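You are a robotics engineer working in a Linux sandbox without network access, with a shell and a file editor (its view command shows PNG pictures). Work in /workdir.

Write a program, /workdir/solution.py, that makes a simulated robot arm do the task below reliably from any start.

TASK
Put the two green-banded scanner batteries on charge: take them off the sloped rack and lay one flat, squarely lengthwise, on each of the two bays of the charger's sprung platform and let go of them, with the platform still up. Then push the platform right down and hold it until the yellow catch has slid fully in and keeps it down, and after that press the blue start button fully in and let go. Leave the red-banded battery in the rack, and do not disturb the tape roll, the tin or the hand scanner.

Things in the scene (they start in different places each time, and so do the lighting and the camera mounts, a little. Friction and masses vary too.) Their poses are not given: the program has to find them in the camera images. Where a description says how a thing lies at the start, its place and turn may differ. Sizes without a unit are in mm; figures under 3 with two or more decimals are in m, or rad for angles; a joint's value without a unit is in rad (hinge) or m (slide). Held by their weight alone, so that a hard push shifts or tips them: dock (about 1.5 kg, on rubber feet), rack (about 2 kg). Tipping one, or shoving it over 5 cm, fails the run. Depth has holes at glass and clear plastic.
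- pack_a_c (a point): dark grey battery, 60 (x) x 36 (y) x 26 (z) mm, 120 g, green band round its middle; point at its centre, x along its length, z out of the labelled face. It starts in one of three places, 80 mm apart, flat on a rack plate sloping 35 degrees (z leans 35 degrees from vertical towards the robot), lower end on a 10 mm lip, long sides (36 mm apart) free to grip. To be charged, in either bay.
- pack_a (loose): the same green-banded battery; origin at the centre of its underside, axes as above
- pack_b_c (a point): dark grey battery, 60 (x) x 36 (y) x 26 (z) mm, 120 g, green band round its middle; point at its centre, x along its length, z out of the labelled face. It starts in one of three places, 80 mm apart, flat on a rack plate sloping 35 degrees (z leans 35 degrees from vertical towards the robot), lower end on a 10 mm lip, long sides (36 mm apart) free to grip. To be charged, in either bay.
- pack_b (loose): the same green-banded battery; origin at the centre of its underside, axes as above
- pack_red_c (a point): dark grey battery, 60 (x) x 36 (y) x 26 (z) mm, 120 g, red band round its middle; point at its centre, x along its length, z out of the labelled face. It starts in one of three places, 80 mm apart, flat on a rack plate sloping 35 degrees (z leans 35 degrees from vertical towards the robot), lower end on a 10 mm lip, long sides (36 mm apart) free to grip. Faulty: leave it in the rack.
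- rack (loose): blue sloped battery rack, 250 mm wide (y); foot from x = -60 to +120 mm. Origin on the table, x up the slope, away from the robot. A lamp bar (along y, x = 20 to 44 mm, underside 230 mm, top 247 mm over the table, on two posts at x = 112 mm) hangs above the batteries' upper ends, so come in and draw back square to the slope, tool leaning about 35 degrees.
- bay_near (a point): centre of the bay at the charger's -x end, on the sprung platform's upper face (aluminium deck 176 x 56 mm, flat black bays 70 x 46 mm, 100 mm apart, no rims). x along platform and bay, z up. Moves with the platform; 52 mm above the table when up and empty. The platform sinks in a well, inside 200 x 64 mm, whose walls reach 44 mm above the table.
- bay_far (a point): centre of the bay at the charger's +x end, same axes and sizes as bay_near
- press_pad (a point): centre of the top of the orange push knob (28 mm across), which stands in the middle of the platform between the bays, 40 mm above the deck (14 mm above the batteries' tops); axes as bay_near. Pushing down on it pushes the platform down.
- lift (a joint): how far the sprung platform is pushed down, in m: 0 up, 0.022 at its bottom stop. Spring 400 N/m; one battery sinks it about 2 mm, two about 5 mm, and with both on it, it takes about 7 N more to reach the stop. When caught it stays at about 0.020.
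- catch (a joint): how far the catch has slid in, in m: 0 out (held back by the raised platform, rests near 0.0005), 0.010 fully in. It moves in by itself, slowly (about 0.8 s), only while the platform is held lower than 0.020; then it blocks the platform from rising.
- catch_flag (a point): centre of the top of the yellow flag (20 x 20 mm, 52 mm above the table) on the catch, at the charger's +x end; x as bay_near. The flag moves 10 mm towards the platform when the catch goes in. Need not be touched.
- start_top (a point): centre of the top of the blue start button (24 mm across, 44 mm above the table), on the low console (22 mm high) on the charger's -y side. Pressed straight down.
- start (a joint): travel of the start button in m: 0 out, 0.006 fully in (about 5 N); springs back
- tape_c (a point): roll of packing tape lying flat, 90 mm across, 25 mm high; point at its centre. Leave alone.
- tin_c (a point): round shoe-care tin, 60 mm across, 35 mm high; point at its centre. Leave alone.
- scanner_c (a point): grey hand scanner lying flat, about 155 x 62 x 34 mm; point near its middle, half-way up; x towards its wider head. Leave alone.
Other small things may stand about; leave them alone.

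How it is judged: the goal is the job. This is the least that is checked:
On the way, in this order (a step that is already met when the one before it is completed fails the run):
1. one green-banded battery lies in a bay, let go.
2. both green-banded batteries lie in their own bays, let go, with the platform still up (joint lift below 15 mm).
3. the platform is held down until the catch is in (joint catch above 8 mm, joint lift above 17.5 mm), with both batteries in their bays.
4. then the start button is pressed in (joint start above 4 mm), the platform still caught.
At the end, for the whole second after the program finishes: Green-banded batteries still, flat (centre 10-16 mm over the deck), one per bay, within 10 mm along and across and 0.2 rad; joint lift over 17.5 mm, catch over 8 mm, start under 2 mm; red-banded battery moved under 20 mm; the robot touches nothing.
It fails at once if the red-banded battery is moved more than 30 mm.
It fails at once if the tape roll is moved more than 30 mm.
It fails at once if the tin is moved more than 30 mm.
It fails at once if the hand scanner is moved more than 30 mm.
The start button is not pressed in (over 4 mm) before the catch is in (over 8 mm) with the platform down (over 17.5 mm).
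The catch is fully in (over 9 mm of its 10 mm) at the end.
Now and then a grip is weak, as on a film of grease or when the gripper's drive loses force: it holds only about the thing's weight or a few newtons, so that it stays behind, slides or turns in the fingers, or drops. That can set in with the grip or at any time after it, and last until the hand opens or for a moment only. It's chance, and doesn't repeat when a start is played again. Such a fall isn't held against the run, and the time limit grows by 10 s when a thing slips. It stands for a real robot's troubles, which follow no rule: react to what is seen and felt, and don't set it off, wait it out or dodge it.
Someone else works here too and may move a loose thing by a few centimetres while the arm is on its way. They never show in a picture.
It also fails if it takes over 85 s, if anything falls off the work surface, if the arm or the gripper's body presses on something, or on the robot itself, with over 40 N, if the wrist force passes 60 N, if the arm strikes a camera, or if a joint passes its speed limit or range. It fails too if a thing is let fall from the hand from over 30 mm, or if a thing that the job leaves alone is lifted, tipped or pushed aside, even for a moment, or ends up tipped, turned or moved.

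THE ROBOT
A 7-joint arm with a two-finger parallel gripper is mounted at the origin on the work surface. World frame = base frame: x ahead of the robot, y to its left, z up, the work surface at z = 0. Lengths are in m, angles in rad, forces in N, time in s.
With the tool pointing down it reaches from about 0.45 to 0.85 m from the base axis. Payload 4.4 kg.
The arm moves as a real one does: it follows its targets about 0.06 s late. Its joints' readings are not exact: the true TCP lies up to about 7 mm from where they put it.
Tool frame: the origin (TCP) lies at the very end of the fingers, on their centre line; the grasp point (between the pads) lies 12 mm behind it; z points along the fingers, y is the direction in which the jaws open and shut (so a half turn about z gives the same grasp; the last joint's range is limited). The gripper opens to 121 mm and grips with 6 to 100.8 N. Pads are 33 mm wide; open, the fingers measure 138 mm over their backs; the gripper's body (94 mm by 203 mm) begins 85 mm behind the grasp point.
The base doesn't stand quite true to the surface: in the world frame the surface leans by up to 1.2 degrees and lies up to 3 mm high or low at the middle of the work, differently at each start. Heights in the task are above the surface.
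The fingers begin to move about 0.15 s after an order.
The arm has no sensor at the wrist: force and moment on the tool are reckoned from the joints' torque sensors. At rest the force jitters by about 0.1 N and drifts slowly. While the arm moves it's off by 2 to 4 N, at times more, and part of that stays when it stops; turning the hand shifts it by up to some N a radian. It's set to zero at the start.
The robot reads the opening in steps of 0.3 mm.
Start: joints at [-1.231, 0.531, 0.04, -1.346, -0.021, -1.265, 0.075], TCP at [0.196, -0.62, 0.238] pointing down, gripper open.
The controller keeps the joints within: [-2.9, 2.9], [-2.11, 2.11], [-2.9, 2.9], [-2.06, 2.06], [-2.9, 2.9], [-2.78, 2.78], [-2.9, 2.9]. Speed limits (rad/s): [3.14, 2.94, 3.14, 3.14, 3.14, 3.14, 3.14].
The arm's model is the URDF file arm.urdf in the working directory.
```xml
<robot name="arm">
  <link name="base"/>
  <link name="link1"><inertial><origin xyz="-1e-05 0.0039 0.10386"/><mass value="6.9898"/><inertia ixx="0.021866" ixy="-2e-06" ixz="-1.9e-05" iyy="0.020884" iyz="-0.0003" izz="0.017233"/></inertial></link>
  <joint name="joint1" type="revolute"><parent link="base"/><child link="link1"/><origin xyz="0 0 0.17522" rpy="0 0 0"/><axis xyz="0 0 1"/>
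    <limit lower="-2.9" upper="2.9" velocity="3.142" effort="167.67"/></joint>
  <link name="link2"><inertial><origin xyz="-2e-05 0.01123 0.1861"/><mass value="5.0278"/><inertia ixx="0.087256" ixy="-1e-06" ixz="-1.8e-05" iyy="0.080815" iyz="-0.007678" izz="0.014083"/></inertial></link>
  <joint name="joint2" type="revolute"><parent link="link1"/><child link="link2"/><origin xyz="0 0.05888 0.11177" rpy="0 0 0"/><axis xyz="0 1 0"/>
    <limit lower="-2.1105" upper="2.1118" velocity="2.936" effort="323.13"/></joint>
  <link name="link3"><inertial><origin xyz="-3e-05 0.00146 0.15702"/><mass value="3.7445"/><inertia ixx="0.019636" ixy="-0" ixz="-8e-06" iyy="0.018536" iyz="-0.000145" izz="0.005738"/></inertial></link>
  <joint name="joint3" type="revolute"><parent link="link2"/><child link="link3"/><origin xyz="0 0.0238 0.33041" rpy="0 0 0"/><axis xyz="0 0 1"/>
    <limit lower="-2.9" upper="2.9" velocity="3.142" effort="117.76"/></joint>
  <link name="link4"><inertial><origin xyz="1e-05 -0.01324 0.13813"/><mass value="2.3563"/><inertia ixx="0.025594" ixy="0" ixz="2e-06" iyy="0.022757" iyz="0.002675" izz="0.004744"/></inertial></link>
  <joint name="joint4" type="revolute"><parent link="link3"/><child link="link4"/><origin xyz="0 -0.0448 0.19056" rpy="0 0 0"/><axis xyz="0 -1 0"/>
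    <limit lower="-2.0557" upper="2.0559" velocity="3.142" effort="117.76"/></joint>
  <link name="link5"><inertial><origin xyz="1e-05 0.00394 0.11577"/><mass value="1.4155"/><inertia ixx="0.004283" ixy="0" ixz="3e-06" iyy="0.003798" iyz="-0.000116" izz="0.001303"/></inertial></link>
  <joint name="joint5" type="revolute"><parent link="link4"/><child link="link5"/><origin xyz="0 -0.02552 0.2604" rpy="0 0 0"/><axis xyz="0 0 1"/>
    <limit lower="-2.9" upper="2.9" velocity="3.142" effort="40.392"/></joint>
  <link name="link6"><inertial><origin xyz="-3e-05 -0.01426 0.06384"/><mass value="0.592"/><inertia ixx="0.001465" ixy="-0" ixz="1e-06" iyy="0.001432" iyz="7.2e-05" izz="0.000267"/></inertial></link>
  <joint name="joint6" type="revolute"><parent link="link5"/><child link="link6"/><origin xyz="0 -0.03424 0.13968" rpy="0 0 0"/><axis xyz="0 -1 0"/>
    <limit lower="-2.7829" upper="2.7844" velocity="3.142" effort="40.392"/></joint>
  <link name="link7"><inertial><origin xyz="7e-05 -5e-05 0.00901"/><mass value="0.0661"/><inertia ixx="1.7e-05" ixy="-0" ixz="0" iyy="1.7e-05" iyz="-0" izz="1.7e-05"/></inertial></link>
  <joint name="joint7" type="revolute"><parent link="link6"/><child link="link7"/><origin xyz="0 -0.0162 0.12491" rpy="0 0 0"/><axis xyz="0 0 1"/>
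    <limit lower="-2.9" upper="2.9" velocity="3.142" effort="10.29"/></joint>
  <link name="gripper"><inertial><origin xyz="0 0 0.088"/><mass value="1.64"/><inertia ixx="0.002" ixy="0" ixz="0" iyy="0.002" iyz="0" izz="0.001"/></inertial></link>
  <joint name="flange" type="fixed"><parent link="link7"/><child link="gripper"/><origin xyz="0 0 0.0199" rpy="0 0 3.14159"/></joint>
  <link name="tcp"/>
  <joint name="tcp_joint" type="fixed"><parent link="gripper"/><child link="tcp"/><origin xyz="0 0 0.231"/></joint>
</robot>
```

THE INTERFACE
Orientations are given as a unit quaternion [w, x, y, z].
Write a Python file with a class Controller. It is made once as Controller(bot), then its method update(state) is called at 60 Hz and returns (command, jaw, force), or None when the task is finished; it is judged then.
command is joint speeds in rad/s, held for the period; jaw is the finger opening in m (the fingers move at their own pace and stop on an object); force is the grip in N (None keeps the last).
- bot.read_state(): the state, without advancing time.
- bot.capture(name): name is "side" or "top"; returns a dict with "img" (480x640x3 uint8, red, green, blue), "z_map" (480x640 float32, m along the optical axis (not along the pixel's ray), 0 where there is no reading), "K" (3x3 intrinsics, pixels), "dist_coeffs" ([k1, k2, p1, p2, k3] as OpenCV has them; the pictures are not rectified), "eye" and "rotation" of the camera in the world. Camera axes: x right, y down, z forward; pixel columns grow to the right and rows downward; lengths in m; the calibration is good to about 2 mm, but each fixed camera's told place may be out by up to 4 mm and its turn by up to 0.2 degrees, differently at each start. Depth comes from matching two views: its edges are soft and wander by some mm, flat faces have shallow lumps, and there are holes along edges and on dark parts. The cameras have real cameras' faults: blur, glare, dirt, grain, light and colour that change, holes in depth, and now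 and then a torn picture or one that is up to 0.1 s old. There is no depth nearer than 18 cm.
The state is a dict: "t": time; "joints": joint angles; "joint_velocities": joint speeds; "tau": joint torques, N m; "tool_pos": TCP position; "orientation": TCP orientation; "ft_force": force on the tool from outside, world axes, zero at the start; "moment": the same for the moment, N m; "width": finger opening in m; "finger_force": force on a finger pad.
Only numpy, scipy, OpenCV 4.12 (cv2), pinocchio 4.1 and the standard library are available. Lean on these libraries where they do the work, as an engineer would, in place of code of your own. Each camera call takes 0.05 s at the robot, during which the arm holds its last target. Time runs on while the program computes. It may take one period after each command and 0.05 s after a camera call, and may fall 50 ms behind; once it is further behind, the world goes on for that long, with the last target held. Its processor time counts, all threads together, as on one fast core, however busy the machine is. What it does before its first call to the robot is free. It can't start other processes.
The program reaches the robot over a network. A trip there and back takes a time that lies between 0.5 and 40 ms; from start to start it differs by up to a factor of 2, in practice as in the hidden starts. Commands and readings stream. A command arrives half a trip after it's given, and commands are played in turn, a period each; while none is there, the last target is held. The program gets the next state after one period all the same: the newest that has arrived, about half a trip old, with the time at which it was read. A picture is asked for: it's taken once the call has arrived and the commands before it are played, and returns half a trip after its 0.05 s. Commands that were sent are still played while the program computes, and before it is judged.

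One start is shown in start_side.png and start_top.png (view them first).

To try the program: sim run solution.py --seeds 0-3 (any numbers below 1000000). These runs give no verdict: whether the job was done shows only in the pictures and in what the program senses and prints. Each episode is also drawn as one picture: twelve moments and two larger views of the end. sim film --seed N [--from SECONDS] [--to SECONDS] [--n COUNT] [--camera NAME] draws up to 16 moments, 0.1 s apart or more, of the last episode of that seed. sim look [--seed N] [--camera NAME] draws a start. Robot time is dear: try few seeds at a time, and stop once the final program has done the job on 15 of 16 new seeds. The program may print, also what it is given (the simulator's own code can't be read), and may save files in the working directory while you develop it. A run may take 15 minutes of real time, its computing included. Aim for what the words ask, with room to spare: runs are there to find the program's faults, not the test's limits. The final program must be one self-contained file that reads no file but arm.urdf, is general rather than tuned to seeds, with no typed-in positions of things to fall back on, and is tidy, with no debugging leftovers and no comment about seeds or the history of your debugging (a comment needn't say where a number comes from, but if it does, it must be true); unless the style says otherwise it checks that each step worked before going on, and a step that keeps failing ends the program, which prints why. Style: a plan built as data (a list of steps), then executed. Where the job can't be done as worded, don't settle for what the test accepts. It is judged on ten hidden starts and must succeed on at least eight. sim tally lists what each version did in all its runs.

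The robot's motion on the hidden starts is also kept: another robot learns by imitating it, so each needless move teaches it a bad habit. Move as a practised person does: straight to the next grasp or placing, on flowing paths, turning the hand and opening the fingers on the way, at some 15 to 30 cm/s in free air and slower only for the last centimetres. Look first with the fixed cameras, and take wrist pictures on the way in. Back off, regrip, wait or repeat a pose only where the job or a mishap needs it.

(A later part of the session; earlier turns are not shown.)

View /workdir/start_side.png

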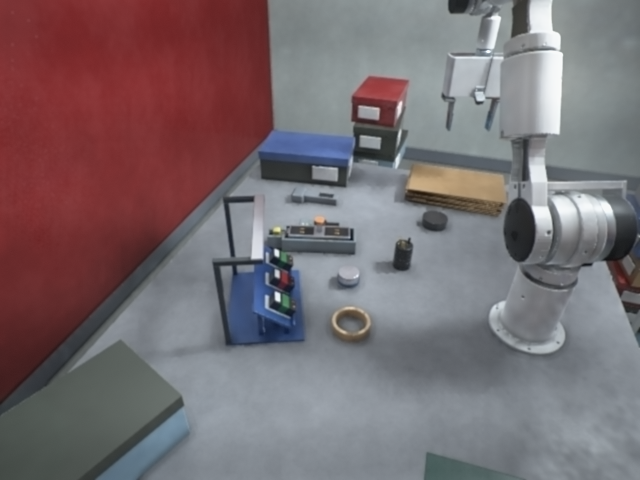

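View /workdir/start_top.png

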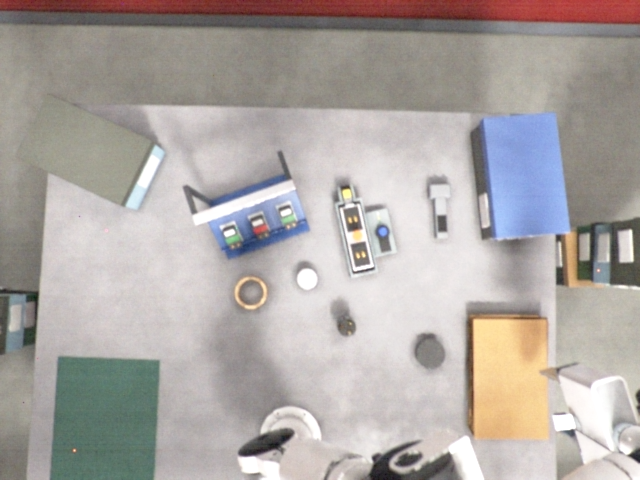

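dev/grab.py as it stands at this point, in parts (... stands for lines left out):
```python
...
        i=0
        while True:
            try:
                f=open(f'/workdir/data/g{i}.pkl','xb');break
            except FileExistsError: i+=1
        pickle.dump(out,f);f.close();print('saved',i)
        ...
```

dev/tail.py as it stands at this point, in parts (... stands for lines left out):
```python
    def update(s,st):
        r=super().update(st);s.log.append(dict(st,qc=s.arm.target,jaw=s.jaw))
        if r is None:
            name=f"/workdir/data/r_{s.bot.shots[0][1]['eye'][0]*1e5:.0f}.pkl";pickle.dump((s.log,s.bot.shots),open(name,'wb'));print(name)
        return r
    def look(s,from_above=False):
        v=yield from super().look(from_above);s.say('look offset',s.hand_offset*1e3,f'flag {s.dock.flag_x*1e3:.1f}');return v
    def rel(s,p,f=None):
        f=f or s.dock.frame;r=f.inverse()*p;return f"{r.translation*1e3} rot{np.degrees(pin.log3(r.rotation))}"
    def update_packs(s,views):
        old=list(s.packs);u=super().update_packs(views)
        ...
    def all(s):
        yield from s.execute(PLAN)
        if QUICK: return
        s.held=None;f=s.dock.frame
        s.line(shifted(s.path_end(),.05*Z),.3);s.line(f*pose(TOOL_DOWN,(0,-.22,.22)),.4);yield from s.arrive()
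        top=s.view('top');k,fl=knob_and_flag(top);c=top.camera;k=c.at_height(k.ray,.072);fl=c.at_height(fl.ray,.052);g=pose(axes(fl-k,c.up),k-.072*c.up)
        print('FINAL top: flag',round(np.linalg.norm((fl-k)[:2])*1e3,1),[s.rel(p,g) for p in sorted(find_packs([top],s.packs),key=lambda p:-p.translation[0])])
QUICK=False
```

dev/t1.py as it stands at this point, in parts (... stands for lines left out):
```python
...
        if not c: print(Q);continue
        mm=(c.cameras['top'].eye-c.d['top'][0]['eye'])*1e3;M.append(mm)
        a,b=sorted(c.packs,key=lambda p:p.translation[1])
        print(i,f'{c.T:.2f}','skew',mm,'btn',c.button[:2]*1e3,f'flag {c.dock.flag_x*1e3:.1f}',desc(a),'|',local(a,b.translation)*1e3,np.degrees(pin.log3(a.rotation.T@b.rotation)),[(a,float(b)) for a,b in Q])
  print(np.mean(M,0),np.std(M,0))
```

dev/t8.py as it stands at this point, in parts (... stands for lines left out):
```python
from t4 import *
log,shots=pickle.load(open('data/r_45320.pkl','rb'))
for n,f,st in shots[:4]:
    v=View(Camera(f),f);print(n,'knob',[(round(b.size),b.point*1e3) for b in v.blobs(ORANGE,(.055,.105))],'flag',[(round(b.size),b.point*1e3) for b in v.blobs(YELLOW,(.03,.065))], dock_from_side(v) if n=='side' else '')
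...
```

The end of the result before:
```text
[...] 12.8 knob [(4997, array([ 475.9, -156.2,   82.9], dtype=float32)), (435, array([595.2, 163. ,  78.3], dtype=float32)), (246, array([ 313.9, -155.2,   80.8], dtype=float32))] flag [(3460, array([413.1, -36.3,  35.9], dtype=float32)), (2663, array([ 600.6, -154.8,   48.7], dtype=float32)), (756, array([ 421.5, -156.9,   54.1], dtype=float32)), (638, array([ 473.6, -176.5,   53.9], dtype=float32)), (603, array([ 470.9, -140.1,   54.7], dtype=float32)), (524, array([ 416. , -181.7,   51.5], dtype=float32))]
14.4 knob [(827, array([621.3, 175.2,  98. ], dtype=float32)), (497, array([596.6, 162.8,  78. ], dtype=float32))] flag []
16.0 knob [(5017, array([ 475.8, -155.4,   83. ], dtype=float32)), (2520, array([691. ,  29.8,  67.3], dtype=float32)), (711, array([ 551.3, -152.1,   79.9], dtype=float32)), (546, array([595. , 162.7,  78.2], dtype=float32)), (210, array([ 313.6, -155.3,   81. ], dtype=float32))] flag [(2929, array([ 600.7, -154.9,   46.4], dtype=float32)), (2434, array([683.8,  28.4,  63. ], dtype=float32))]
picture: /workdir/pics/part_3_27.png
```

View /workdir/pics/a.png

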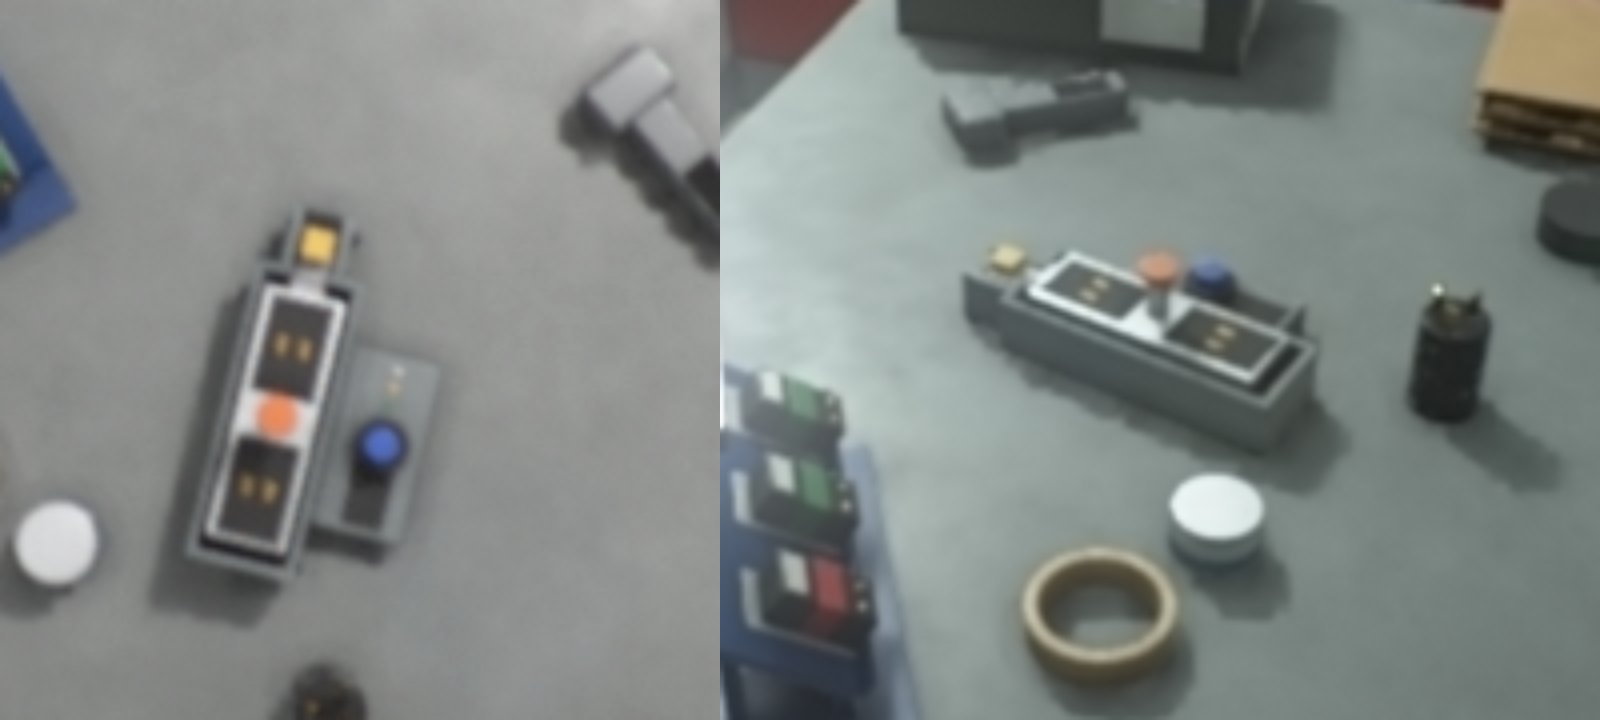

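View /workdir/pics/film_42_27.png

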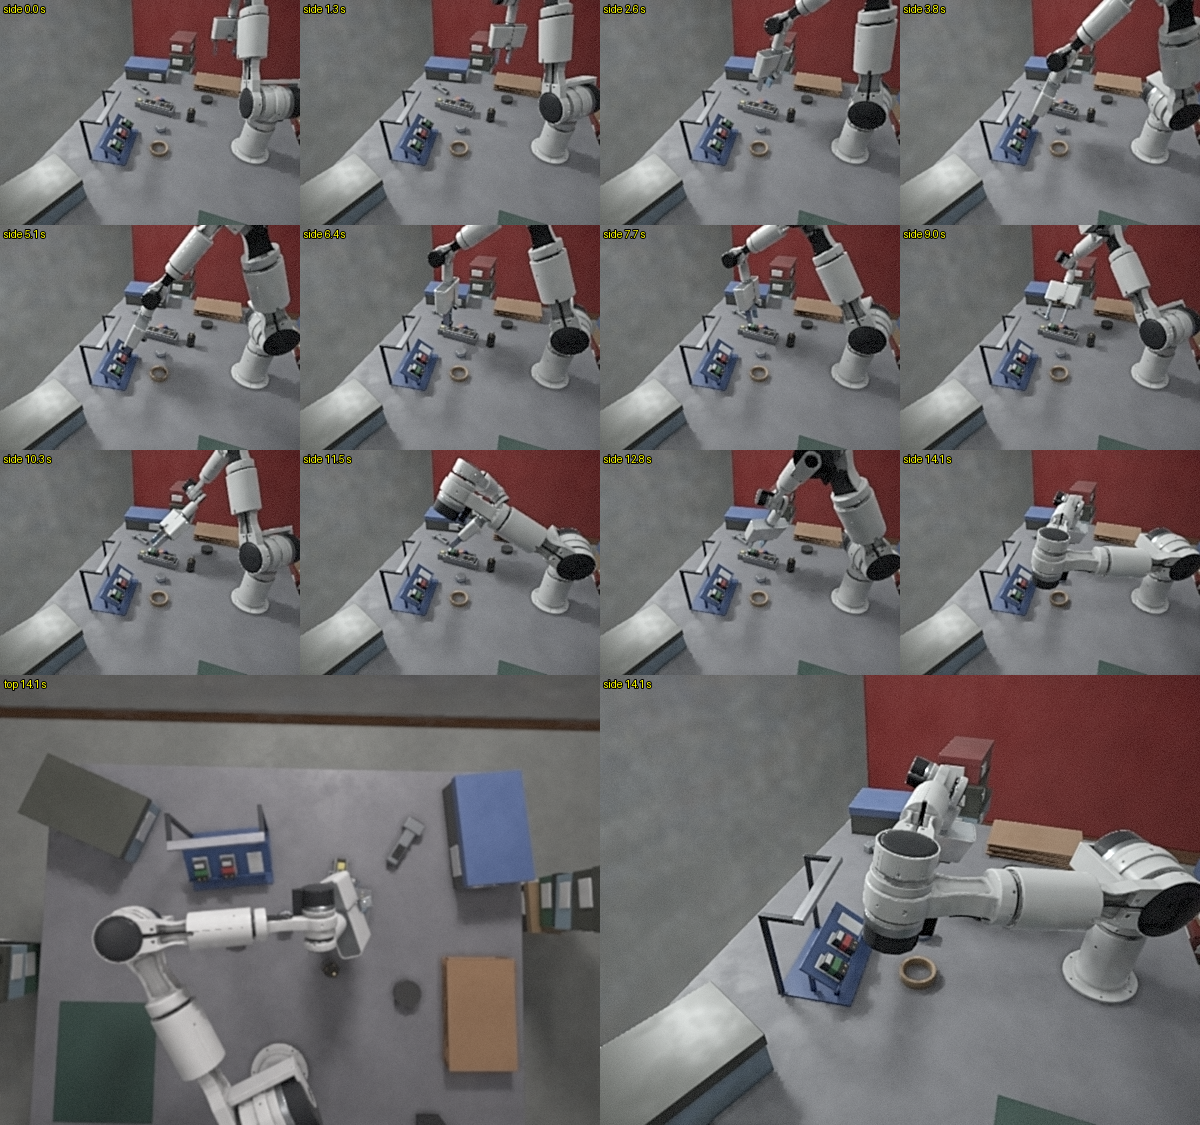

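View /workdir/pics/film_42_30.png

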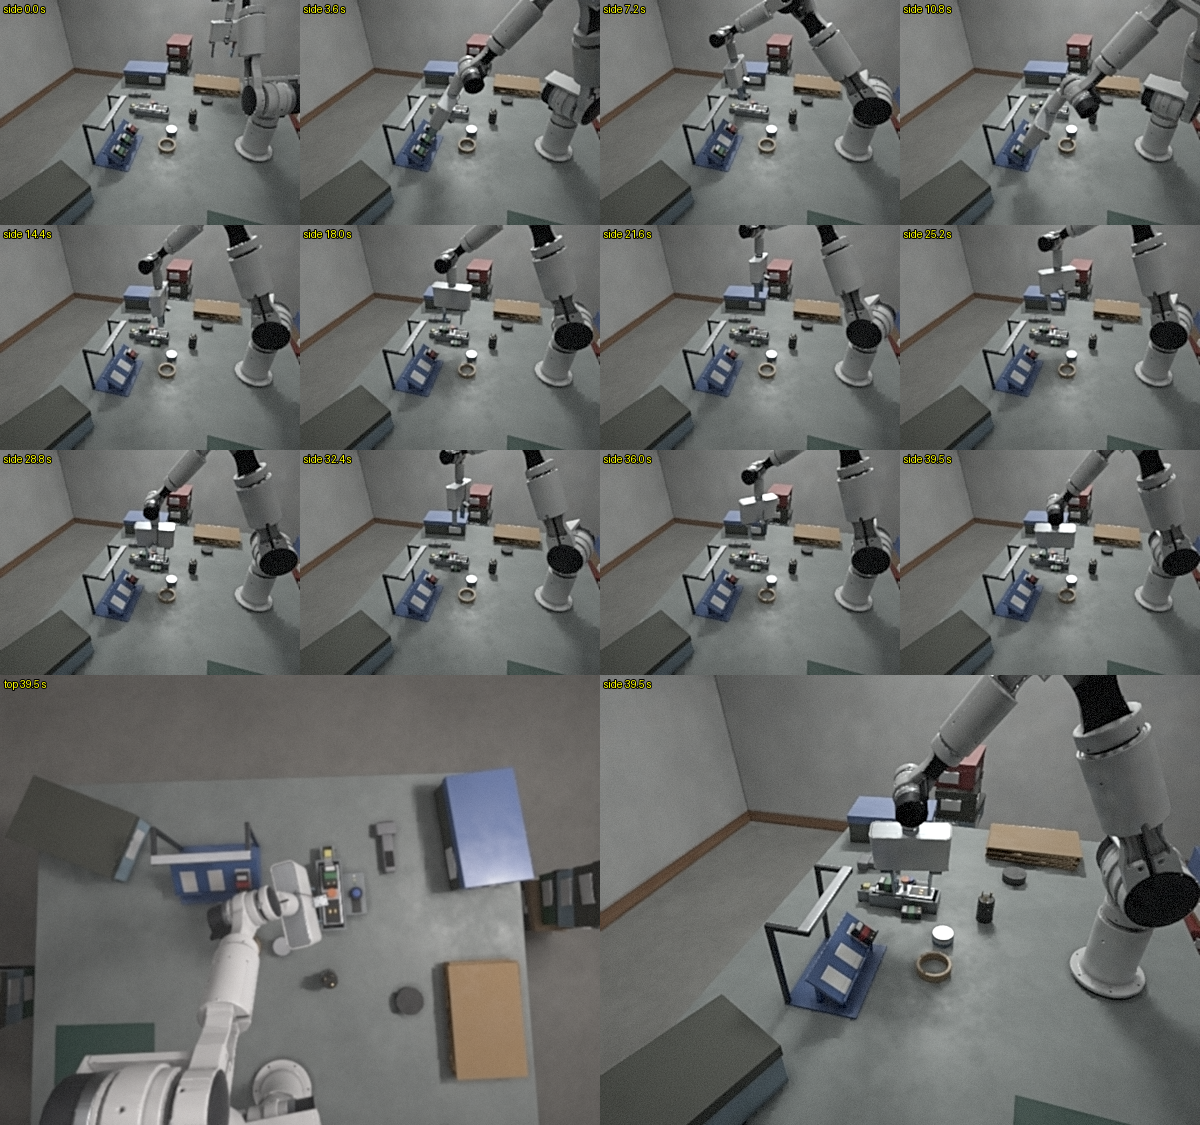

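```bash
cd /workdir; sed -i 's/range(3)\]/range(2)]/' dev/grab.py; sim run dev/grab.py --seeds 100-135 | grep -c saved; ls data/g* | wc -l
cat > dev/t9.py <<'E'
from t1 import *
import glob
S.YELLOW=(15,85);S.ORANGE=(0,50)
R={'top':[],'side':[]}
for i in range(len(glob.glob('data/g*'))):
    d=pickle.load(open(f'data/g{i}.pkl','rb'))
    for n in R:
        f=d[n][0];v=View(Camera(f),f);p=knob_and_flag(v)
        if not p: print(i,n,'none');continue
        row=[]
        for b in p:
            w=v.camera.window(b.point,.005);row+=[np.median((v.hue[w]+90)%360-90),np.median(v.chroma[w]/(v.value[w]+15))*100,v.camera.height(b.point)*1e3]
        g=v.valid&(v.height>.075)&(v.height<.1)&(v.tint((70,195))>.13);row+=[np.median(v.hue[g]),np.median(v.tint(GREEN)[g])*100,g.sum()]
        b=[b for b in v.blobs((190,260),(.03,.055)) if np.linalg.norm(b.point-p[0].point)<.11];row+=[np.median(v.hue[v.camera.window(b[0].point,.004)]) if b else np.nan]
        R[n].append(row)
for n in R: print(n,'knob hue,sat,h | flag hue,sat,h | green hue,sat,n | blue');print(np.nanpercentile(R[n],[0,5,50,95,100],axis=0))
E
python3 dev/t9.py
```

```text
36
50
top knob hue,sat,h | flag hue,sat,h | green hue,sat,n | blue
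[[ 14.4  23.   73.8  42.7  28.   40.8 120.9  20.  173.  204.8]
 [ 16.5  37.8  75.4  43.9  31.3  41.6 127.4  20.9 184.2 222.6]
 [ 20.6  50.8  79.7  50.6  42.2  44.  131.2  30.5 241.5 225.2]
 [ 33.4  56.3  84.9  60.2  46.7  46.8 136.6  34.5 276.3 228.4]
 [ 43.5  57.9  88.   65.4  47.3  47.1 141.7  36.9 296.  229.8]]
side knob hue,sat,h | flag hue,sat,h | green hue,sat,n | blue
[[ 12.   17.8  76.6  37.8  15.   40.6 113.   15.6 234.  212.1]
 [ 13.8  24.6  78.4  40.7  23.8  41.3 125.3  18.6 268.  219.9]
 [ 17.3  36.6  82.3  47.3  29.8  43.1 138.8  27.6 353.5 225.7]
 [ 22.3  41.4  86.6  55.2  32.8  45.4 144.5  33.4 494.6 241.3]
 [ 31.   42.3  88.2  57.   33.7  49.4 151.9  33.9 503.  242.5]]
```

```bash
cd /workdir; python3 - <<'E'
s=open('solution.py').read()
def rep(a,b):
    global s
    assert s.count(a)==1,(s.count(a),a)
    s=s.replace(a,b)
def between(a,b,new):
    global s
    i=s.index(a);j=s.index(b,i);s=s[:i]+new+s[j:]
rep("(6, 42), (38, 72), (85, 175), (205, 245)","(1, 58), (24, 85), (85, 180), (188, 262)")
rep('''Blob = namedtuple("Blob"''','''FAINTEST_TINT = 0.09

Blob = namedtuple("Blob"''')
rep("# hues in degrees\n\n","# hues in degrees\n")
rep("mask = (tint > 0.12) & self.valid & (self.height > heights[0]) & (self.height < heights[1])","mask = (tint > FAINTEST_TINT) & self.valid & (self.height > heights[0]) & (self.height < heights[1])")
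between('@dataclass\nclass Dock','def dock_surface','''# The charger's frame lies on the table below the knob, x towards the flag.

''')
between('def knob_and_flag','def find_button','''def knobs_and_flags(view, guess):
    """Pairs of an orange and a yellow patch that lie as knob and flag do, strongest first."""
    pairs = []
    for knob, flag in itertools.product(view.blobs(ORANGE, (0.060, 0.105))[:5],
                                        view.blobs(YELLOW, FLAG_HEIGHTS)[:5]):
        apart = (flag.point - knob.point) * (1, 1, 0)
        if (abs(np.linalg.norm(apart) - FLAG_X + 0.004) < 0.018
                and (guess is None or unit(apart) @ guess.rotation[:, 0] > 0.9)):
            pairs.append((knob, flag))
    return sorted(pairs, key=lambda pair: -pair[0].size * pair[1].size)[:3]


def dock_from_above(view, guess):
    """The charger's frame near `guess`. Glare drags colours about, so depth anchors the knob."""
    camera = view.camera
    points = view.points_near(world(guess, KNOB_HEIGHT * Z), 0.07)
    points = points[np.abs(camera.height(points) - KNOB_HEIGHT) < 0.011]
    points = points[np.linalg.norm(local(guess, points)[:, :2], axis=1) < 0.065]
    if len(points) < 30:
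        return None
    knob = np.median(points, axis=0)
    points = points[np.linalg.norm(points - knob, axis=1) < 0.022]
    if not 30 <= len(points) < 170 or (camera.height(view.points_near(knob, 0.02)) > 0.13).sum() > 5:
        return None
    knob, heading = points.mean(axis=0), guess.rotation[:, 0]
    for orange, yellow in knobs_and_flags(view, guess):
        if np.linalg.norm(orange.point - knob) < 0.015:
            by_colour = camera.at_height(orange.ray, camera.height(knob))
            knob = knob + 0.6 * np.clip(by_colour - knob, -0.0025, 0.0025)
            heading = camera.at_height(yellow.ray, FLAG_HEIGHT) - knob
            break
    return pose(axes(heading, camera.up), knob - camera.height(knob) * camera.up)


def along_dock(camera, frame, ray):
    """Where along the charger a ray crosses its middle plane."""
    eye, ray = local(frame, camera.eye), ray @ frame.rotation
    return eye[0] - eye[1] * ray[0] / ray[1]


def dock_from_side(view, guess=None, flag_x=FLAG_X):
    """The charger's frame: the long wall gives its middle plane, the knob its place in it."""
    camera = view.camera
    for knob, flag in knobs_and_flags(view, guess):
        frame = pose(axes(flag.point - knob.point, camera.up),
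                     knob.point - camera.height(knob.point) * camera.up)
        points = view.points_near(frame.translation, 0.13)
        for band in (0.014, 0.006, 0.004):
            x, y, z = local(frame, points).T
            wall = (np.abs(x) < 0.09) & (np.abs(y - WALL_Y) < band) & (z > 0.012) & (z < 0.034)
            if wall.sum() < 100 or x[wall].std() < 0.033:
                break
            slope, offset = np.polyfit(x[wall], y[wall], 1)
            frame = frame * pose(pin.exp3(np.arctan(slope) * Z), (offset - WALL_Y) * Y)
        else:
            frame = frame * pose(np.eye(3), along_dock(camera, frame, knob.ray) * X)
            if abs(along_dock(camera, frame, flag.ray) - flag_x) < (0.005 if guess else 0.009):
                return frame
    return None


def flag_position(view, frame):
    """How far along the charger the flag stands, or None if it is not seen."""
    for blob in view.blobs(YELLOW, FLAG_HEIGHTS):
        if np.linalg.norm(local(frame, blob.point)[:2] - (FLAG_X, 0)) < 0.025:
            return along_dock(view.camera, frame, blob.ray)
    return None


''')
rep("FLAG_X = 0.124\nFLAG_HEIGHT = 0.052\n","FLAG_X = 0.1235\nFLAG_HEIGHT = 0.052\nFLAG_HEIGHTS = (0.032, 0.065)\n")
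s=s.replace("self.dock.frame","self.dock")
rep("self.dock = dock_from_side(side) or self.dock","self.dock = dock_from_side(side, self.dock, FLAG_X - self.latched * CATCH_TRAVEL) or self.dock")
rep("        self.ground = None               #","        self.latched = False\n        self.ground = None               #")
rep("        self.job = self.execute","        self.blocked = []                # tool poses on the way to which the hand met something\n        self.job = self.execute")
# floor + resting
rep('''    def __init__(self, views, centre):
        self.up = views[0].camera.up
''','''    def __init__(self, views, centre, floor):
        self.camera, self.up, self.floor = views[0].camera, views[0].camera.up, floor
''')
rep('''            area += seen.sum(axis=1)
        return score, area''','''            area += seen.sum(axis=1)
        sunk = self.floor - self.camera.height(centres) + np.abs(self.up @ rotations) @ PACK_HALF
        return score - 8000 * np.maximum(sunk - 0.004, 0), area''')
rep('''        level = axes(np.cross(rotation[:, 1], self.up), self.up)
        for resting in (level, level @ pin.exp3(-RACK_SLOPE * Y)):
            roll, pitch, _ = np.abs(pin.log3(resting.T @ rotation))
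            if roll < 0.4 and pitch < 0.2:
                return self.refine(pose(resting, start.translation), 0.003, 0.08 * self.up @ resting)
        return None
''','''        level = axes(np.cross(rotation[:, 1], self.up), self.up)
        on_side = axes(rotation[:, 0], self.up) @ pin.exp3(np.sign(rotation[2, 1]) * np.pi / 2 * X)
        for resting in (level, level @ pin.exp3(-RACK_SLOPE * Y), on_side):
            turn = pin.log3(resting.T @ rotation)
            if abs(turn[0]) < 0.4 and np.hypot(*turn[1:]) < 0.22:
                return self.refine(pose(resting, start.translation), 0.003, 0.08 * self.up @ resting)
        return None
''')
between('def find_packs','# ------------------------------------','''def find_packs(views, expected, floor):
    """Poses of the green-banded batteries in sight. `expected` poses only speed the search;
    `floor` gives the height of what a battery at a point can lie on."""
    green, tint = [], []
    for view in views:
        greenness = view.tint(GREEN)
        mask = view.valid & (greenness > FAINTEST_TINT) & (view.height > 0.008) & (view.height < 0.14)
        green.append(view.points[mask])
        tint.append(greenness[mask])
    strongest = np.argsort(-np.concatenate(tint))[:1200]
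    green, tint = np.vstack(green)[strongest], np.concatenate(tint)[strongest]
    found = []
    for _ in range(4):
        if len(green) < 20 or len(found) == 2:
            break
        crowd = cKDTree(green).query_ball_point(green, 0.015, return_length=True)
        seed = np.argmax(crowd * tint)
        if crowd[seed] < 15:
            break
        members = np.linalg.norm(green - green[seed], axis=1) < 0.035
        centre = np.average(green[members], axis=0, weights=tint[members] ** 2)
        matcher, match = PackMatcher(views, centre - 0.007 * Z, floor(centre)), None
        for frame in expected:
            if np.linalg.norm(frame.translation - centre) < 0.03:
                match = matcher.refine_resting(frame)
        if match is None or match.quality < 0.72:
            fresh = matcher.search(centre, [surface_normal(views[0], centre), views[0].camera.up])
            match = fresh if match is None or fresh.score > 1.1 * match.score else match
        if match.quality > 0.45 and match.score > 40:
            found.append(tidy_axes(match.frame))
            members |= box_distance(local(match.frame, green), -PACK_HALF, PACK_HALF) < 0.008
        green, tint = green[~members], tint[~members]
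    return found


''')
rep("find_packs(views, self.packs)","find_packs(views, self.packs, self.floor)")
rep("find_packs([top, side], [])","find_packs([top, side], [], self.floor)")
rep('''    def update_packs(self''','''    def floor(self, point):
        """The lowest that a battery at this point can lie: on the deck or on the table."""
        x, y, _ = np.abs(local(self.dock, point))
        if x > 0.07 or y > 0.018:
            return 0.0
        return DECK_HEIGHT - (PLATFORM_TRAVEL if self.latched else 2 * SAG_PER_PACK)

    def seen_to_be_gone(self, views, pack):
        matcher = PackMatcher(views, pack.translation, 0.0)
        (score,), (area,) = matcher.scores(pack.translation[None], pack.rotation[None])
        return area > 40 and score < 0.2 * area

    def update_packs(self''')
between('''        for _ in range(3):
            unseen = self.update_packs(''','''        if other_was_seated and''','''        for _ in range(2):
            views = yield from self.look(from_above=True)
            if not any(old is pack for old in self.update_packs(views)):
                break
        else:
            if self.seen_to_be_gone(views, pack):
                self.forget_pack(pack)
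                raise Setback("the battery is not where it was")
''')
# arm limits
rep("    LIMITS = np.array([2.85, 2.06, 2.85, 2.02, 2.85, 2.73, 2.85])\n","""    # Inside the joints' ranges, and narrow enough to keep the elbow up.
    LOW = np.array([-2.85, -0.5, -1.1, -2.02, -2.0, -2.73, -2.85])
    HIGH = np.array([2.85, 1.5, 1.1, -0.3, 2.0, 2.73, 2.85])
""")
rep("blocked = np.abs(q + step) > self.LIMITS","blocked = (q + step < self.LOW) | (q + step > self.HIGH)")
s=s.replace("-self.LIMITS, self.LIMITS","self.LOW, self.HIGH")
rep('''def box_distance(''','''def distance(a, b):
    return np.linalg.norm(a.translation - b.translation)


def twist(tool):
    """How far the hand is turned about the vertical from facing straight away from the base."""
    (x, y, _), (dx, dy, _) = tool.translation, tool.rotation[:, 0]
    return np.arctan2(x * dy - y * dx, x * dx + y * dy)


def box_distance(''')
i=s.rindex('def distance(a, b)');j=s.index('Step = namedtuple');s=s[:i]+s[j:]
rep('''    turn = pin.log3(goal.rotation @ start.rotation.T)
    outward''','''    # The turn about the vertical goes the way that the last joint's range allows.
    yaw = sum(sign * (twist(frame) + np.arctan2(frame.translation[1], frame.translation[0]))
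              for sign, frame in ((1, goal), (-1, start)))
    tilt = pin.log3(pin.exp3(-yaw * Z) @ goal.rotation @ start.rotation.T)
    outward''')
rep("pose(pin.exp3(s ** timing * turn) @ start.rotation,","pose(pin.exp3(s ** timing * yaw * Z) @ pin.exp3(s ** timing * tilt) @ start.rotation,")
between('def grasp_options','def lowest_point','''def grasp_options(pack, up, twist_now):
    """Yields (cost, grasp, roll). `roll` is None where the grasp serves to lay the battery in a
    bay; otherwise it says whether the battery must be rolled over when it is put down."""
    upward = up @ pack.rotation
    face = 2 if abs(upward[2]) > 0.68 else int(np.abs(upward).argmax())
    normal = np.eye(3)[face] * np.sign(upward[face])
    jaw_axes = {2: (1, 0), 1: (0,), 0: (1,)}[face]
    leans = (0, 5, 10, 15, 20, 30, -10, -20, -30) if face == 2 else (35, -35, 45, -45, 25, -25)
    for jaw, sign, lean in itertools.product(jaw_axes, (1, -1), np.radians(leans)):
        y = sign * np.eye(3)[jaw]
        z = pin.exp3(-lean * y) @ -normal
        rotation = np.column_stack([np.cross(y, z), y, z])
        turned = twist(pack * pose(rotation, np.zeros(3)))
        if abs(turned) > 2.2:
            continue
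        height = max(TIP_CLEARANCE + PAD_HALF * abs(np.sin(lean)) - PACK_HALF[face], -0.012)
        direct = face == 2 and jaw == 1
        width, sideways = 2 * PACK_HALF[jaw], np.eye(3)[3 - face - jaw]
        cost = (abs(abs(lean) - (0 if face == 2 else 0.6)) + (0 if direct else 2)
                + 0.1 * abs(turned) + 0.1 * abs(turned - twist_now))
        slides = (0, 0.007, -0.007, 0.014, -0.014) if face == 2 else (0, 0.006, -0.006)
        for slide, gap in itertools.product(slides, (0.015, 0.009, 0.005)):
            grasp = Grasp(pose(rotation, height * normal + slide * sideways), normal, width, width + 2 * gap)
            yield cost + 40 * abs(slide) + 40 * (0.015 - gap), grasp, None if direct else face != 2


''')
rep("sorted(grasp_options(pack, self.up), key=lambda option: option[0]):","sorted(options, key=lambda option: option[0]):")
rep("        best, least, solved = None","        options = grasp_options(pack, self.up, twist(self.path_end()))\n        best, least, solved = None")
between("            key = grasp.tool.rotation.tobytes()","            if cost >= least:\n                continue",'''            key = grasp.tool.rotation.tobytes(), grasp.tool.translation.tobytes()
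            if key not in solved:
                release = (self.tool_at_bay(bay, grasp.tool) if roll is None
                           else self.free_spot(pack, grasp, roll, spots))
                solved[key] = release, release and self.reachable(
                    [grasp.at(pack, STANDOFF), grasp.at(pack), release])
            release, strain = solved[key]
            if strain is None:
                continue
            cost += max(strain - 0.55, 0)
''')
# collision test first (cheap), reach second
between("            key = grasp.tool.rotation.tobytes(), grasp","        if least > 8:",'''            gaps = hand_distance(local(grasp.tool, points), grasp.opening, tip=-0.007)
            cost += 0.15 * max(np.clip(1 - gaps / 0.005, 0, 3).sum() - STRAY_POINTS, 0)
            cost += sum(distance(grasp.at(pack), frame) < 0.005 for frame in self.blocked)
            if cost >= least:
                continue
            key = grasp.tool.rotation.tobytes()
            if key not in strains:
                release = (self.tool_at_bay(bay, grasp.tool) if roll is None
                           else self.free_spot(pack, grasp, roll))
                strains[key] = release and self.strain([grasp.at(pack, STANDOFF), grasp.at(pack), release])
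            if strains[key] is not None and cost + max(strains[key] - 0.55, 0) < least:
                best, least, best_roll = grasp, cost + max(strains[key] - 0.55, 0), roll
''')
rep("best, least, solved = None, np.inf, {}","best, best_roll, least, strains = None, None, 9.0, {}")
rep('''        if least > 8:
''','''        if best is not None and best_roll is not None:
            best.spot = self.free_spot(pack, best, best_roll)
            best = best.spot and best
        if best is None:
''')
rep("def reachable(self","def strain(self")
rep("(lean if roll == 0 else -np.sign(lean) * 0.65)","(-np.sign(lean) * 0.65 if roll else lean)")
rep('''            self.stop_dead()
            self.line(grasp.at(pack, STANDOFF), NEAR_SPEED)
''','''            self.stop_dead()
            self.blocked.append(grasp.at(pack))
            self.line(grasp.at(pack, STANDOFF), NEAR_SPEED)
''')
between("        if turned.score > max(slid","    def over(self",'''        if turned.score > max(slid.score, 5) + 10:
            print(f"{self.state['t']:.1f} s: the battery has turned in the fingers")
            along = local(expected, turned.frame.translation)[0]
            rise = lowest_point(turned.frame, PACK_HALF, self.up) - lowest_point(expected, PACK_HALF, self.up)
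        elif slid.score > 5:
            along, _, rise = local(expected, slid.frame.translation) * (0.85, 1, 1)
        else:
            return in_hand
        return shifted(in_hand, -np.array([along, 0, rise if rise < -0.005 else 0]))

''')
rep('"""The grip as it is seen: the battery may sit off-centre, or have slid or turned."""','"""The grip as it is seen. A battery that has turned is set down on its low edge."""')
rep("        flag_out = self.dock.flag_x\n","        flag_out = flag_position(views[0], self.dock) or FLAG_X\n")
rep('''            raise Setback("the catch does not hold the platform")
''','''            raise Setback("the catch does not hold the platform")
        self.latched = True
        self.packs = [shifted(pack, (sag + 0.002 - PLATFORM_TRAVEL) * self.up) for pack in self.packs]
''')
rep('''        self.update_packs((yield from self.look()))
        if self.dock.flag_x > FLAG_X - 0.5 * CATCH_TRAVEL:
''','''        side, = yield from self.look()
        self.update_packs([side])
        if (flag_position(side, self.dock) or FLAG_X) > FLAG_X - 0.5 * CATCH_TRAVEL:
''')
open('solution.py','w').write(s)
t=open('dev/tail.py').read()
t=t.replace("s.dock.frame","s.dock").replace(",f'flag {s.dock.flag_x*1e3:.1f}'",",'dock',s.dock.translation*1e3,round(float(np.degrees(np.arctan2(s.dock.rotation[1,0],s.dock.rotation[0,0]))),1)").replace("knob_and_flag(top)","knobs_and_flags(top,f)[0]").replace("find_packs([top],s.packs)","find_packs([top],s.packs,s.floor)").replace("pickle.dump((s.log,s.bot.shots)","pickle.dump((s.log,s.bot.shots[:22])")
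open('dev/tail.py','w').write(t)
t=open('dev/t1.py').read().replace("f'flag {c.dock.flag_x*1e3:.1f}',","").replace("range(14)","range(50)").replace("in(0,2)","in(0,1)").replace("desc(a),","round(float(np.degrees(np.arcsin(a.rotation[2,0])))),").replace("np.degrees(pin.log3(a.rotation.T@b.rotation))","round(float(np.degrees(angle_between(a.rotation,b.rotation))))")
open('dev/t1.py','w').write(t)
E
export OMP_NUM_THREADS=1; python3 dev/t1.py; python3 -c "
import sys;sys.path.insert(0,'dev')
from t4 import *
c,_,_=replay('data/r_45320.pkl');print(c.dock,c.button,[desc(p) for p in c.packs])"
```

```text
0 0.45 skew [ 0.1 -9.2  5.5] btn [ -2.3 -75.4] 34 | [  3.7 160.6  -2.8] 3 [(448, 0.98), (320, 0.91)]
0 0.38 skew [ 0.4 -8.8  5.9] btn [ -1.9 -75.1] 34 | [  0.  161.   -0.6] 1 [(448, 0.99), (328, 0.92)]
1 0.47 skew [-3.4 -2.7 -3.4] btn [ -1.1 -74.3] 35 | [-0.5 79.9  1.7] 1 [(556, 1.01), (476, 0.97)]
1 0.45 skew [-3.6 -2.  -3.5] btn [ -0.9 -74.1] 35 | [ 0.3 80.2  1.2] 1 [(561, 1.01), (488, 0.99)]
2 0.33 skew [ 1.4  0.  -4.1] btn [ -0.7 -75.6] 36 | [ 3.4 78.2 -1.7] 1 [(424, 0.98), (330, 0.84)]
2 0.41 skew [ 1.5  0.9 -4. ] btn [ -0.4 -75.3] 36 | [ 1.5 80.6 -2. ] 3 [(419, 0.96), (366, 0.96)]
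3 0.44 skew [ 3.4  2.3 -3.9] btn [ -0.8 -74.5] 36 | [ 7.1 79.7 -2.7] 2 [(495, 0.97), (427, 0.98)]
3 0.43 skew [ 3.5  3.  -4.3] btn [ -0.6 -74.6] 35 | [ 4.2 79.3 -2.5] 2 [(491, 0.96), (454, 1.0)]
4 0.46 skew [3.6 0.5 1.9] btn [  0.1 -75.5] 35 | [ -2.6 160.3   0.9] 3 [(401, 1.01), (459, 0.96)]
4 0.47 skew [ 3.4 -0.3  1.9] btn [ -0.2 -75.3] 35 | [  3.4 160.2  -2.7] 1 [(470, 0.98), (394, 1.0)]
5 0.47 skew [4.1 0.7 1.1] btn [ -1.4 -75.5] 34 | [  1.9 159.1  -2.7] 1 [(450, 0.9), (343, 0.86)]
5 0.42 skew [4.3 0.8 1.3] btn [ -1.5 -75.3] 34 | [  5.5 160.7  -3.2] 1 [(457, 0.93), (346, 0.91)]
6 0.50 skew [2.8 4.3 3.2] btn [ -1.3 -75.6] 36 | [-2.4 80.6 -0.5] 0 [(560, 0.97), (512, 1.0)]
6 0.48 skew [2.5 5.3 3. ] btn [ -1.7 -75.2] 36 | [ 0.6 80.5 -1.1] 3 [(491, 1.0), (553, 0.96)]
7 0.43 skew [3.4 2.7 1.6] btn [ -0.1 -76.3] 34 | [  3.7 159.1  -2. ] 0 [(475, 0.97), (353, 0.88)]
7 0.39 skew [3.4 4.4 1.8] btn [  0.4 -75.4] 34 | [  1.6 159.6  -0.5] 1 [(472, 0.95), (361, 0.91)]
8 0.39 skew [-2.  -5.2  1.4] btn [ -0.7 -76.1] 35 | [-0.2 78.7 -0.5] 3 [(395, 0.89), (364, 0.92)]
8 0.40 skew [-1.5 -5.5  1.4] btn [  0.2 -76.7] 35 | [ 1.1 79.3 -0.5] 1 [(413, 0.92), (333, 0.84)]
9 0.42 skew [-1.9  2.6 -4.6] btn [ -1.4 -73.7] 34 | [ 2.  81.2 -1.3] 1 [(454, 0.96), (415, 0.96)]
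9 0.40 skew [-2.1  3.3 -4.4] btn [ -2.1 -74.2] 34 | [ 1.6 80.   0. ] 3 [(454, 0.96), (398, 0.93)]
10 0.38 skew [ 0.6  3.4 -4. ] btn [ -0.7 -75. ] 34 | [-1.5 79.9  2. ] 0 [(366, 0.92), (349, 0.98)]
10 0.33 skew [ 1.2  2.2 -4.2] btn [  0.4 -75.7] 34 | [-2.3 80.7  1. ] 4 [(350, 0.93), (338, 0.89)]
11 0.51 skew [ 8.1  0.2 -1.7] btn [ -0.8 -74.6] 35 | [-2.7 79.7  1.7] 0 [(499, 0.92), (467, 0.97)]
11 0.48 skew [ 8.8 -0.1 -1.4] btn [ -1.5 -75.5] 35 | [-1.  79.8 -0.3] 2 [(502, 0.91), (477, 0.97)]
12 0.41 skew [2.8 3.3 6.7] btn [  0. -76.] 36 | [-0.5 79.9 -1.4] 1 [(368, 0.94), (397, 0.93)]
12 0.43 skew [2.8 2.2 6.6] btn [ -0.4 -76.3] 36 | [-2.9 80.4 -0.8] 5 [(350, 0.88), (412, 0.94)]
13 0.45 skew [-2.  -3.7 -5.9] btn [ -1.7 -75. ] 34 | [ 2.6 81.4 -1.6] 1 [(522, 1.03), (452, 1.01)]
13 0.41 skew [-2.3 -3.4 -6. ] btn [ -1.2 -75.4] 34 | [ 1.7 80.6 -3.3] 1 [(531, 1.04), (456, 0.98)]
14 0.43 skew [-2.2 -4.1  1.2] btn [ -0.7 -74.8] 36 | [ -1.6 158.9   3. ] 3 [(493, 1.07), (357, 0.96)]
14 0.44 skew [-2.4 -3.3  1.1] btn [ -1.3 -74.3] 36 | [ -1.5 159.3   1.6] 1 [(497, 1.07), (361, 0.94)]
15 0.44 skew [3.  5.5 0.3] btn [ -0.5 -75.4] 34 | [  8.7 158.9  -4.6] 5 [(477, 1.02), (346, 0.94)]
15 0.44 skew [3.2 5.2 0.1] btn [ -1.6 -75.3] 34 | [  3.9 159.7  -2.7] 4 [(484, 1.03), (352, 0.95)]
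16 0.54 skew [ 0.7 -1.4  4.5] btn [ -0.3 -75. ] 36 | [  1.5 160.7   1. ] 0 [(500, 0.91), (352, 0.86)]
16 0.46 skew [ 1.3 -0.5  4.7] btn [  0.2 -75.1] 36 | [  0.5 160.4   0.7] 1 [(497, 0.93), (368, 0.83)]
17 0.41 skew [ 0.4 -7.9  1.1] btn [  1. -76.] 35 | [-2.2 79.4  1.6] 0 [(413, 0.87), (380, 0.91)]
17 0.40 skew [ 1.  -7.1  1.2] btn [  0.9 -75.4] 35 | [ 0.7 80.4 -1.5] 2 [(434, 0.93), (371, 0.89)]
18 0.51 skew [ 1.  -0.7  3.4] btn [  0.  -76.6] 35 | [ 3.7 79.5 -2.3] 2 [(453, 0.88), (432, 0.93)]
18 0.47 skew [ 1.5 -0.4  3.5] btn [ -0.5 -75.9] 35 | [ 1.3 79.4 -1.8] 1 [(460, 0.9), (428, 0.95)]
19 0.40 skew [4.9 3.  2.6] btn [ -0.9 -75.3] 36 | [ 1.9 81.  -0.9] 0 [(444, 0.99), (391, 0.96)]
19 0.40 skew [5.  1.7 2.7] btn [  0.1 -76.1] 36 | [ 3.2 81.  -1.9] 5 [(448, 1.01), (401, 0.98)]
20 0.44 skew [-6.3 -7.9  1.6] btn [ -1.2 -75. ] 35 | [ 0.7 80.6  0.4] 2 [(462, 0.97), (363, 0.88)]
20 0.49 skew [-6.3 -7.8  1.6] btn [ -1.1 -75.2] 35 | [ 1.9 80.2 -0.3] 0 [(441, 0.93), (377, 0.89)]
21 0.43 skew [-1.3  5.8  3. ] btn [ -1.9 -75.7] 34 | [ 5.4 80.1 -0.8] 6 [(504, 1.03), (431, 0.98)]
21 0.44 skew [-1.9  4.7  2.9] btn [ -2.4 -75.5] 34 | [ 3.7 80.1 -0.7] 4 [(505, 0.99), (428, 0.98)]
22 0.40 skew [ 5.6  5.6 -1.1] btn [ -0.7 -74.9] 36 | [ -1.4 160.2   3.6] 4 [(312, 0.81), (360, 0.84)]
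22 0.40 skew [ 5.1  3.7 -1.3] btn [ -0.2 -75.8] 36 | [ -1.8 159.8   2.4] 5 [(433, 0.89), (277, 0.77)]
23 0.36 skew [  1.7   8.1 -10.2] btn [ -0.3 -75.4] 35 | [-0.2 79.3  1.8] 2 [(444, 0.91), (416, 0.89)]
23 0.40 skew [  1.7   8.2 -10. ] btn [ -0.5 -74.6] 35 | [ 2.3 79.9  0.5] 0 [(453, 0.93), (391, 0.84)]
24 0.38 skew [ 8.8  2.3 -2.5] btn [ -0.8 -75.6] 35 | [-0.2 27.  71.3] 69 [(302, 0.8), (346, 0.76)]
24 0.34 skew [ 8.8  2.4 -2.3] btn [ -0.9 -75.7] 36 | [-0.1 32.2 74.8] 2 [(275, 0.75), (289, 0.74)]
25 0.37 skew [14.4 -6.2  8.8] btn [ -1.3 -75.4] 33 | [-0.9 26.3 71.1] 69 [(416, 0.92), (314, 0.84)]
25 0.39 skew [13.8 -5.4  8.8] btn [ -1.5 -75.5] 33 | [-1.3 27.5 71. ] 69 [(419, 0.95), (333, 0.9)]
26 0.40 skew [ 0.1 -9.5 -3.5] btn [ -0.7 -74.5] 36 | [ 3.9 80.5 -1.9] 3 [(367, 0.9), (357, 0.91)]
26 0.41 skew [ -0.5 -10.4  -3.4] btn [ -0.3 -75.2] 36 | [ 0.1 80.8  0.8] 0 [(408, 0.94), (343, 0.93)]
27 0.41 skew [ 2.9  3.  -1.4] btn [ -1.8 -73.7] 35 | [-0.4 79.3  0.7] 1 [(477, 0.99), (388, 0.93)]
27 0.46 skew [ 4.   2.3 -1.3] btn [ -1.  -73.2] 35 | [ 0.4 79.1  0.7] 1 [(472, 0.99), (410, 0.95)]
28 0.42 skew [-0.5 -0.3  5.4] btn [ -1.8 -75.7] 35 | [  4.6 159.2  -3.2] 3 [(424, 0.97), (359, 0.86)]
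28 0.38 skew [-0.4 -1.3  5.5] btn [ -1.2 -75.9] 35 | [  5.5 159.9  -4.4] 1 [(442, 0.88), (365, 0.85)]
29 0.34 skew [ 1.  -7.7 -4.3] btn [ -0.6 -75. ] 32 | [ 2.9 29.6 71.1] 66 [(392, 0.94), (313, 0.89)]
29 0.36 skew [ 5.6 -7.4 -4.5] btn [  0.1 -75.6] 32 | [ 7.4 37.8 67.6] 59 [(365, 0.89), (272, 0.81)]
30 0.48 skew [ 2.4 -4.7  0.7] btn [ -1.1 -75.1] 35 | [ 2.6 79.7 -1.8] 2 [(501, 0.98), (423, 0.9)]
30 0.45 skew [ 2.7 -4.5  0.8] btn [ -0.6 -74.8] 35 | [-1.4 80.2 -0.4] 1 [(518, 1.03), (423, 0.9)]
31 0.41 skew [ 2.3 -4.5 -2.6] btn [ -0.3 -75.1] 35 | [ 1.2 80.7 -0.6] 0 [(378, 0.88), (328, 0.89)]
31 0.38 skew [ 3.2 -4.  -2.6] btn [  0.9 -75.5] 34 | [-1.6 16.4 72.5] 76 [(384, 0.91), (324, 0.92)]
32 0.47 skew [ 4.  -6.2 -2.9] btn [ -0.9 -75.6] 35 | [ 0.1 80.4 -1.3] 0 [(434, 0.99), (382, 0.95)]
32 0.41 skew [ 4.4 -5.6 -3. ] btn [ -1.  -75.1] 35 | [ 2.5 79.4 -3. ] 4 [(437, 0.99), (387, 0.96)]
33 0.39 skew [ 0.1  0.7 -7.4] btn [ -0.7 -75.5] 35 | [-1.8 79.8  1.2] 3 [(394, 0.91), (332, 0.89)]
33 0.41 skew [-0.6  1.7 -7.6] btn [ -1.4 -75.3] 35 | [ 0.5 79.9  0.7] 2 [(382, 0.88), (371, 0.93)]
34 0.42 skew [3.6 6.4 0.1] btn [ -2.9 -75.3] 34 | [-2.3 79.5  1.8] 3 [(417, 0.85), (392, 0.94)]
34 0.45 skew [ 3.1  4.9 -0.1] btn [ -3.3 -75. ] 34 | [-0.4 79.3  0.5] 0 [(436, 0.89), (404, 0.92)]
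35 0.44 skew [10.9  9.2 -0.8] btn [ -1.7 -74.5] 35 | [-0.  80.3  1.1] 0 [(484, 0.89), (435, 0.87)]
35 0.44 skew [11.5  9.7 -0.4] btn [ -1.7 -73.7] 35 | [-0.6 79.9  2.4] 1 [(514, 0.89), (465, 0.92)]
36 0.41 skew [ 5.9 -6.4  3.8] btn [ -0.7 -76. ] 35 | [  0.6 160.1   0.2] 1 [(494, 1.0), (366, 0.91)]
36 0.43 skew [ 5.9 -5.5  4. ] btn [ -0.7 -75.8] 35 | [  0.6 160.7   0.7] 1 [(461, 0.96), (394, 0.95)]
37 0.40 skew [-4.7 -8.3  1.7] btn [ -0.5 -75.1] 35 | [ -1.1 160.6   0.6] 0 [(441, 0.92), (328, 0.88)]
37 0.37 skew [ -3.  -10.    1.7] btn [  0.4 -76.8] 35 | [  1.3 160.8  -1.7] 0 [(447, 0.95), (338, 0.92)]
38 0.43 skew [-12.2   0.2   0.1] btn [ -0.  -75.9] 34 | [ 1.2 81.2 -1.7] 2 [(456, 1.02), (391, 0.96)]
38 0.42 skew [-13.1  -0.5   0.3] btn [ -0.4 -76.5] 34 | [ 1.4 80.2 -0.9] 1 [(434, 0.96), (388, 0.96)]
39 0.43 skew [-0.3  0.9  2.1] btn [ -0.5 -75.6] 34 | [-2.9 79.6  1.4] 1 [(457, 0.97), (373, 0.87)]
39 0.40 skew [0.3 0.9 1.9] btn [ -0.5 -75.5] 34 | [ 0.1 80.2 -0.5] 0 [(466, 1.0), (361, 0.83)]
40 0.36 skew [-3.1  0.8  5.8] btn [ -1.2 -75. ] 36 | [ -0.2 159.4   0.9] 3 [(433, 0.94), (338, 0.89)]
40 0.38 skew [-2.   0.5  5.7] btn [ -0.7 -75.2] 36 | [  2.5 159.1  -0.5] 0 [(459, 0.95), (355, 0.9)]
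41 0.37 skew [ 3.   1.2 -1.4] btn [  0.5 -75. ] 36 | [ 0.4 80.5 -1. ] 1 [(424, 0.97), (437, 0.95)]
41 0.40 skew [ 1.4  0.7 -1.6] btn [ -0.5 -75.6] 36 | [ 1.3 80.6 -1.5] 1 [(451, 0.95), (414, 0.96)]
42 0.35 skew [ 2.   0.4 -5.2] btn [ -0.1 -75.5] 35 | [ -0. 161.   2.] 2 [(411, 0.88), (338, 0.89)]
42 0.36 skew [ 1.9  1.6 -5.3] btn [ -0.4 -75.5] 34 | [ -2.4 160.7   3.3] 2 [(418, 0.88), (337, 0.88)]
43 0.35 skew [ 0.1 -3.6  2.1] btn [ -0.9 -76.1] 35 | [ 2.4 80.  -1.5] 2 [(383, 0.87), (340, 0.93)]
43 0.33 skew [ 0.2 -3.1  1.9] btn [ -1.4 -76. ] 34 | [ 0.3 79.6  0.2] 1 [(379, 0.86), (347, 0.91)]
44 0.32 skew [ 2.3 -7.7 -2.1] btn [ -0.8 -75.3] 35 | [-1.3 80.8  2.7] 1 [(446, 1.04), (374, 0.98)]
44 0.27 skew [ 3.1 -7.5 -2.2] btn [ -0.8 -74.7] 35 | [ 1.3 80.4 -0.1] 1 [(435, 1.01), (379, 1.0)]
45 0.28 skew [-1.4 -6.4 -1.3] btn [ -1.1 -75.1] 36 | [ 0.8 80.6  0.4] 0 [(439, 0.99), (363, 0.91)]
45 0.36 skew [ 0.3 -6.4 -1.6] btn [ -0.1 -75.4] 36 | [ 1.3 80.  -0.9] 2 [(428, 0.96), (379, 0.96)]
46 0.36 skew [-1.9  2.9 -1.8] btn [ -0.9 -74.6] 35 | [-0.2 80.1  0.7] 1 [(429, 0.98), (384, 1.01)]
46 0.26 skew [-2.1  2.6 -1.9] btn [ -1.9 -74.4] 35 | [-0.5 79.8  1.9] 4 [(419, 0.95), (404, 1.01)]
47 0.35 skew [ 1.1  0.3 -2.7] btn [ -0.9 -75.9] 35 | [ 1.8 80.5 -0.2] 0 [(484, 0.94), (415, 0.91)]
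47 0.35 skew [ 0.4  0.  -2.5] btn [ -0.4 -76.8] 35 | [-1.9 79.9  0.7] 1 [(487, 0.93), (436, 0.94)]
48 0.39 skew [-5.4 -4.5 -3.1] btn [ -1.  -75.1] 35 | [-1.1 78.   0.8] 5 [(443, 0.99), (396, 0.97)]
48 0.40 skew [-4.7 -4.5 -3.4] btn [ -0.6 -74.9] 35 | [ 1.4 79.1 -0.9] 3 [(421, 1.0), (391, 0.97)]
49 0.39 skew [-3.7  7.6 -2.5] btn [ -1.7 -74.8] 34 | [  5.7 159.8  -3.3] 4 [(488, 0.99), (361, 0.91)]
49 0.34 skew [-4.2  7.8 -2.7] btn [ -2.8 -73.8] 34 | [  3.9 159.8  -1.3] 1 [(465, 0.93), (356, 0.91)]
[ 1.3 -0.7 -0.3] [4.4 4.9 3.8]
  R =
   0.969049    0.246618  -0.0111526
  -0.246648    0.969104 -0.00137358
  0.0104693  0.00408184    0.999937
  p =    0.51594  -0.106847 0.00289049
 [ 0.  -0.1  0. ] ['[643.2 165.3  82.9] yaw 31.3 tilt 35.6 roll -0.2', '[685.6  97.5  80.1] yaw 32.0 tilt 35.6 roll -0.2']
```

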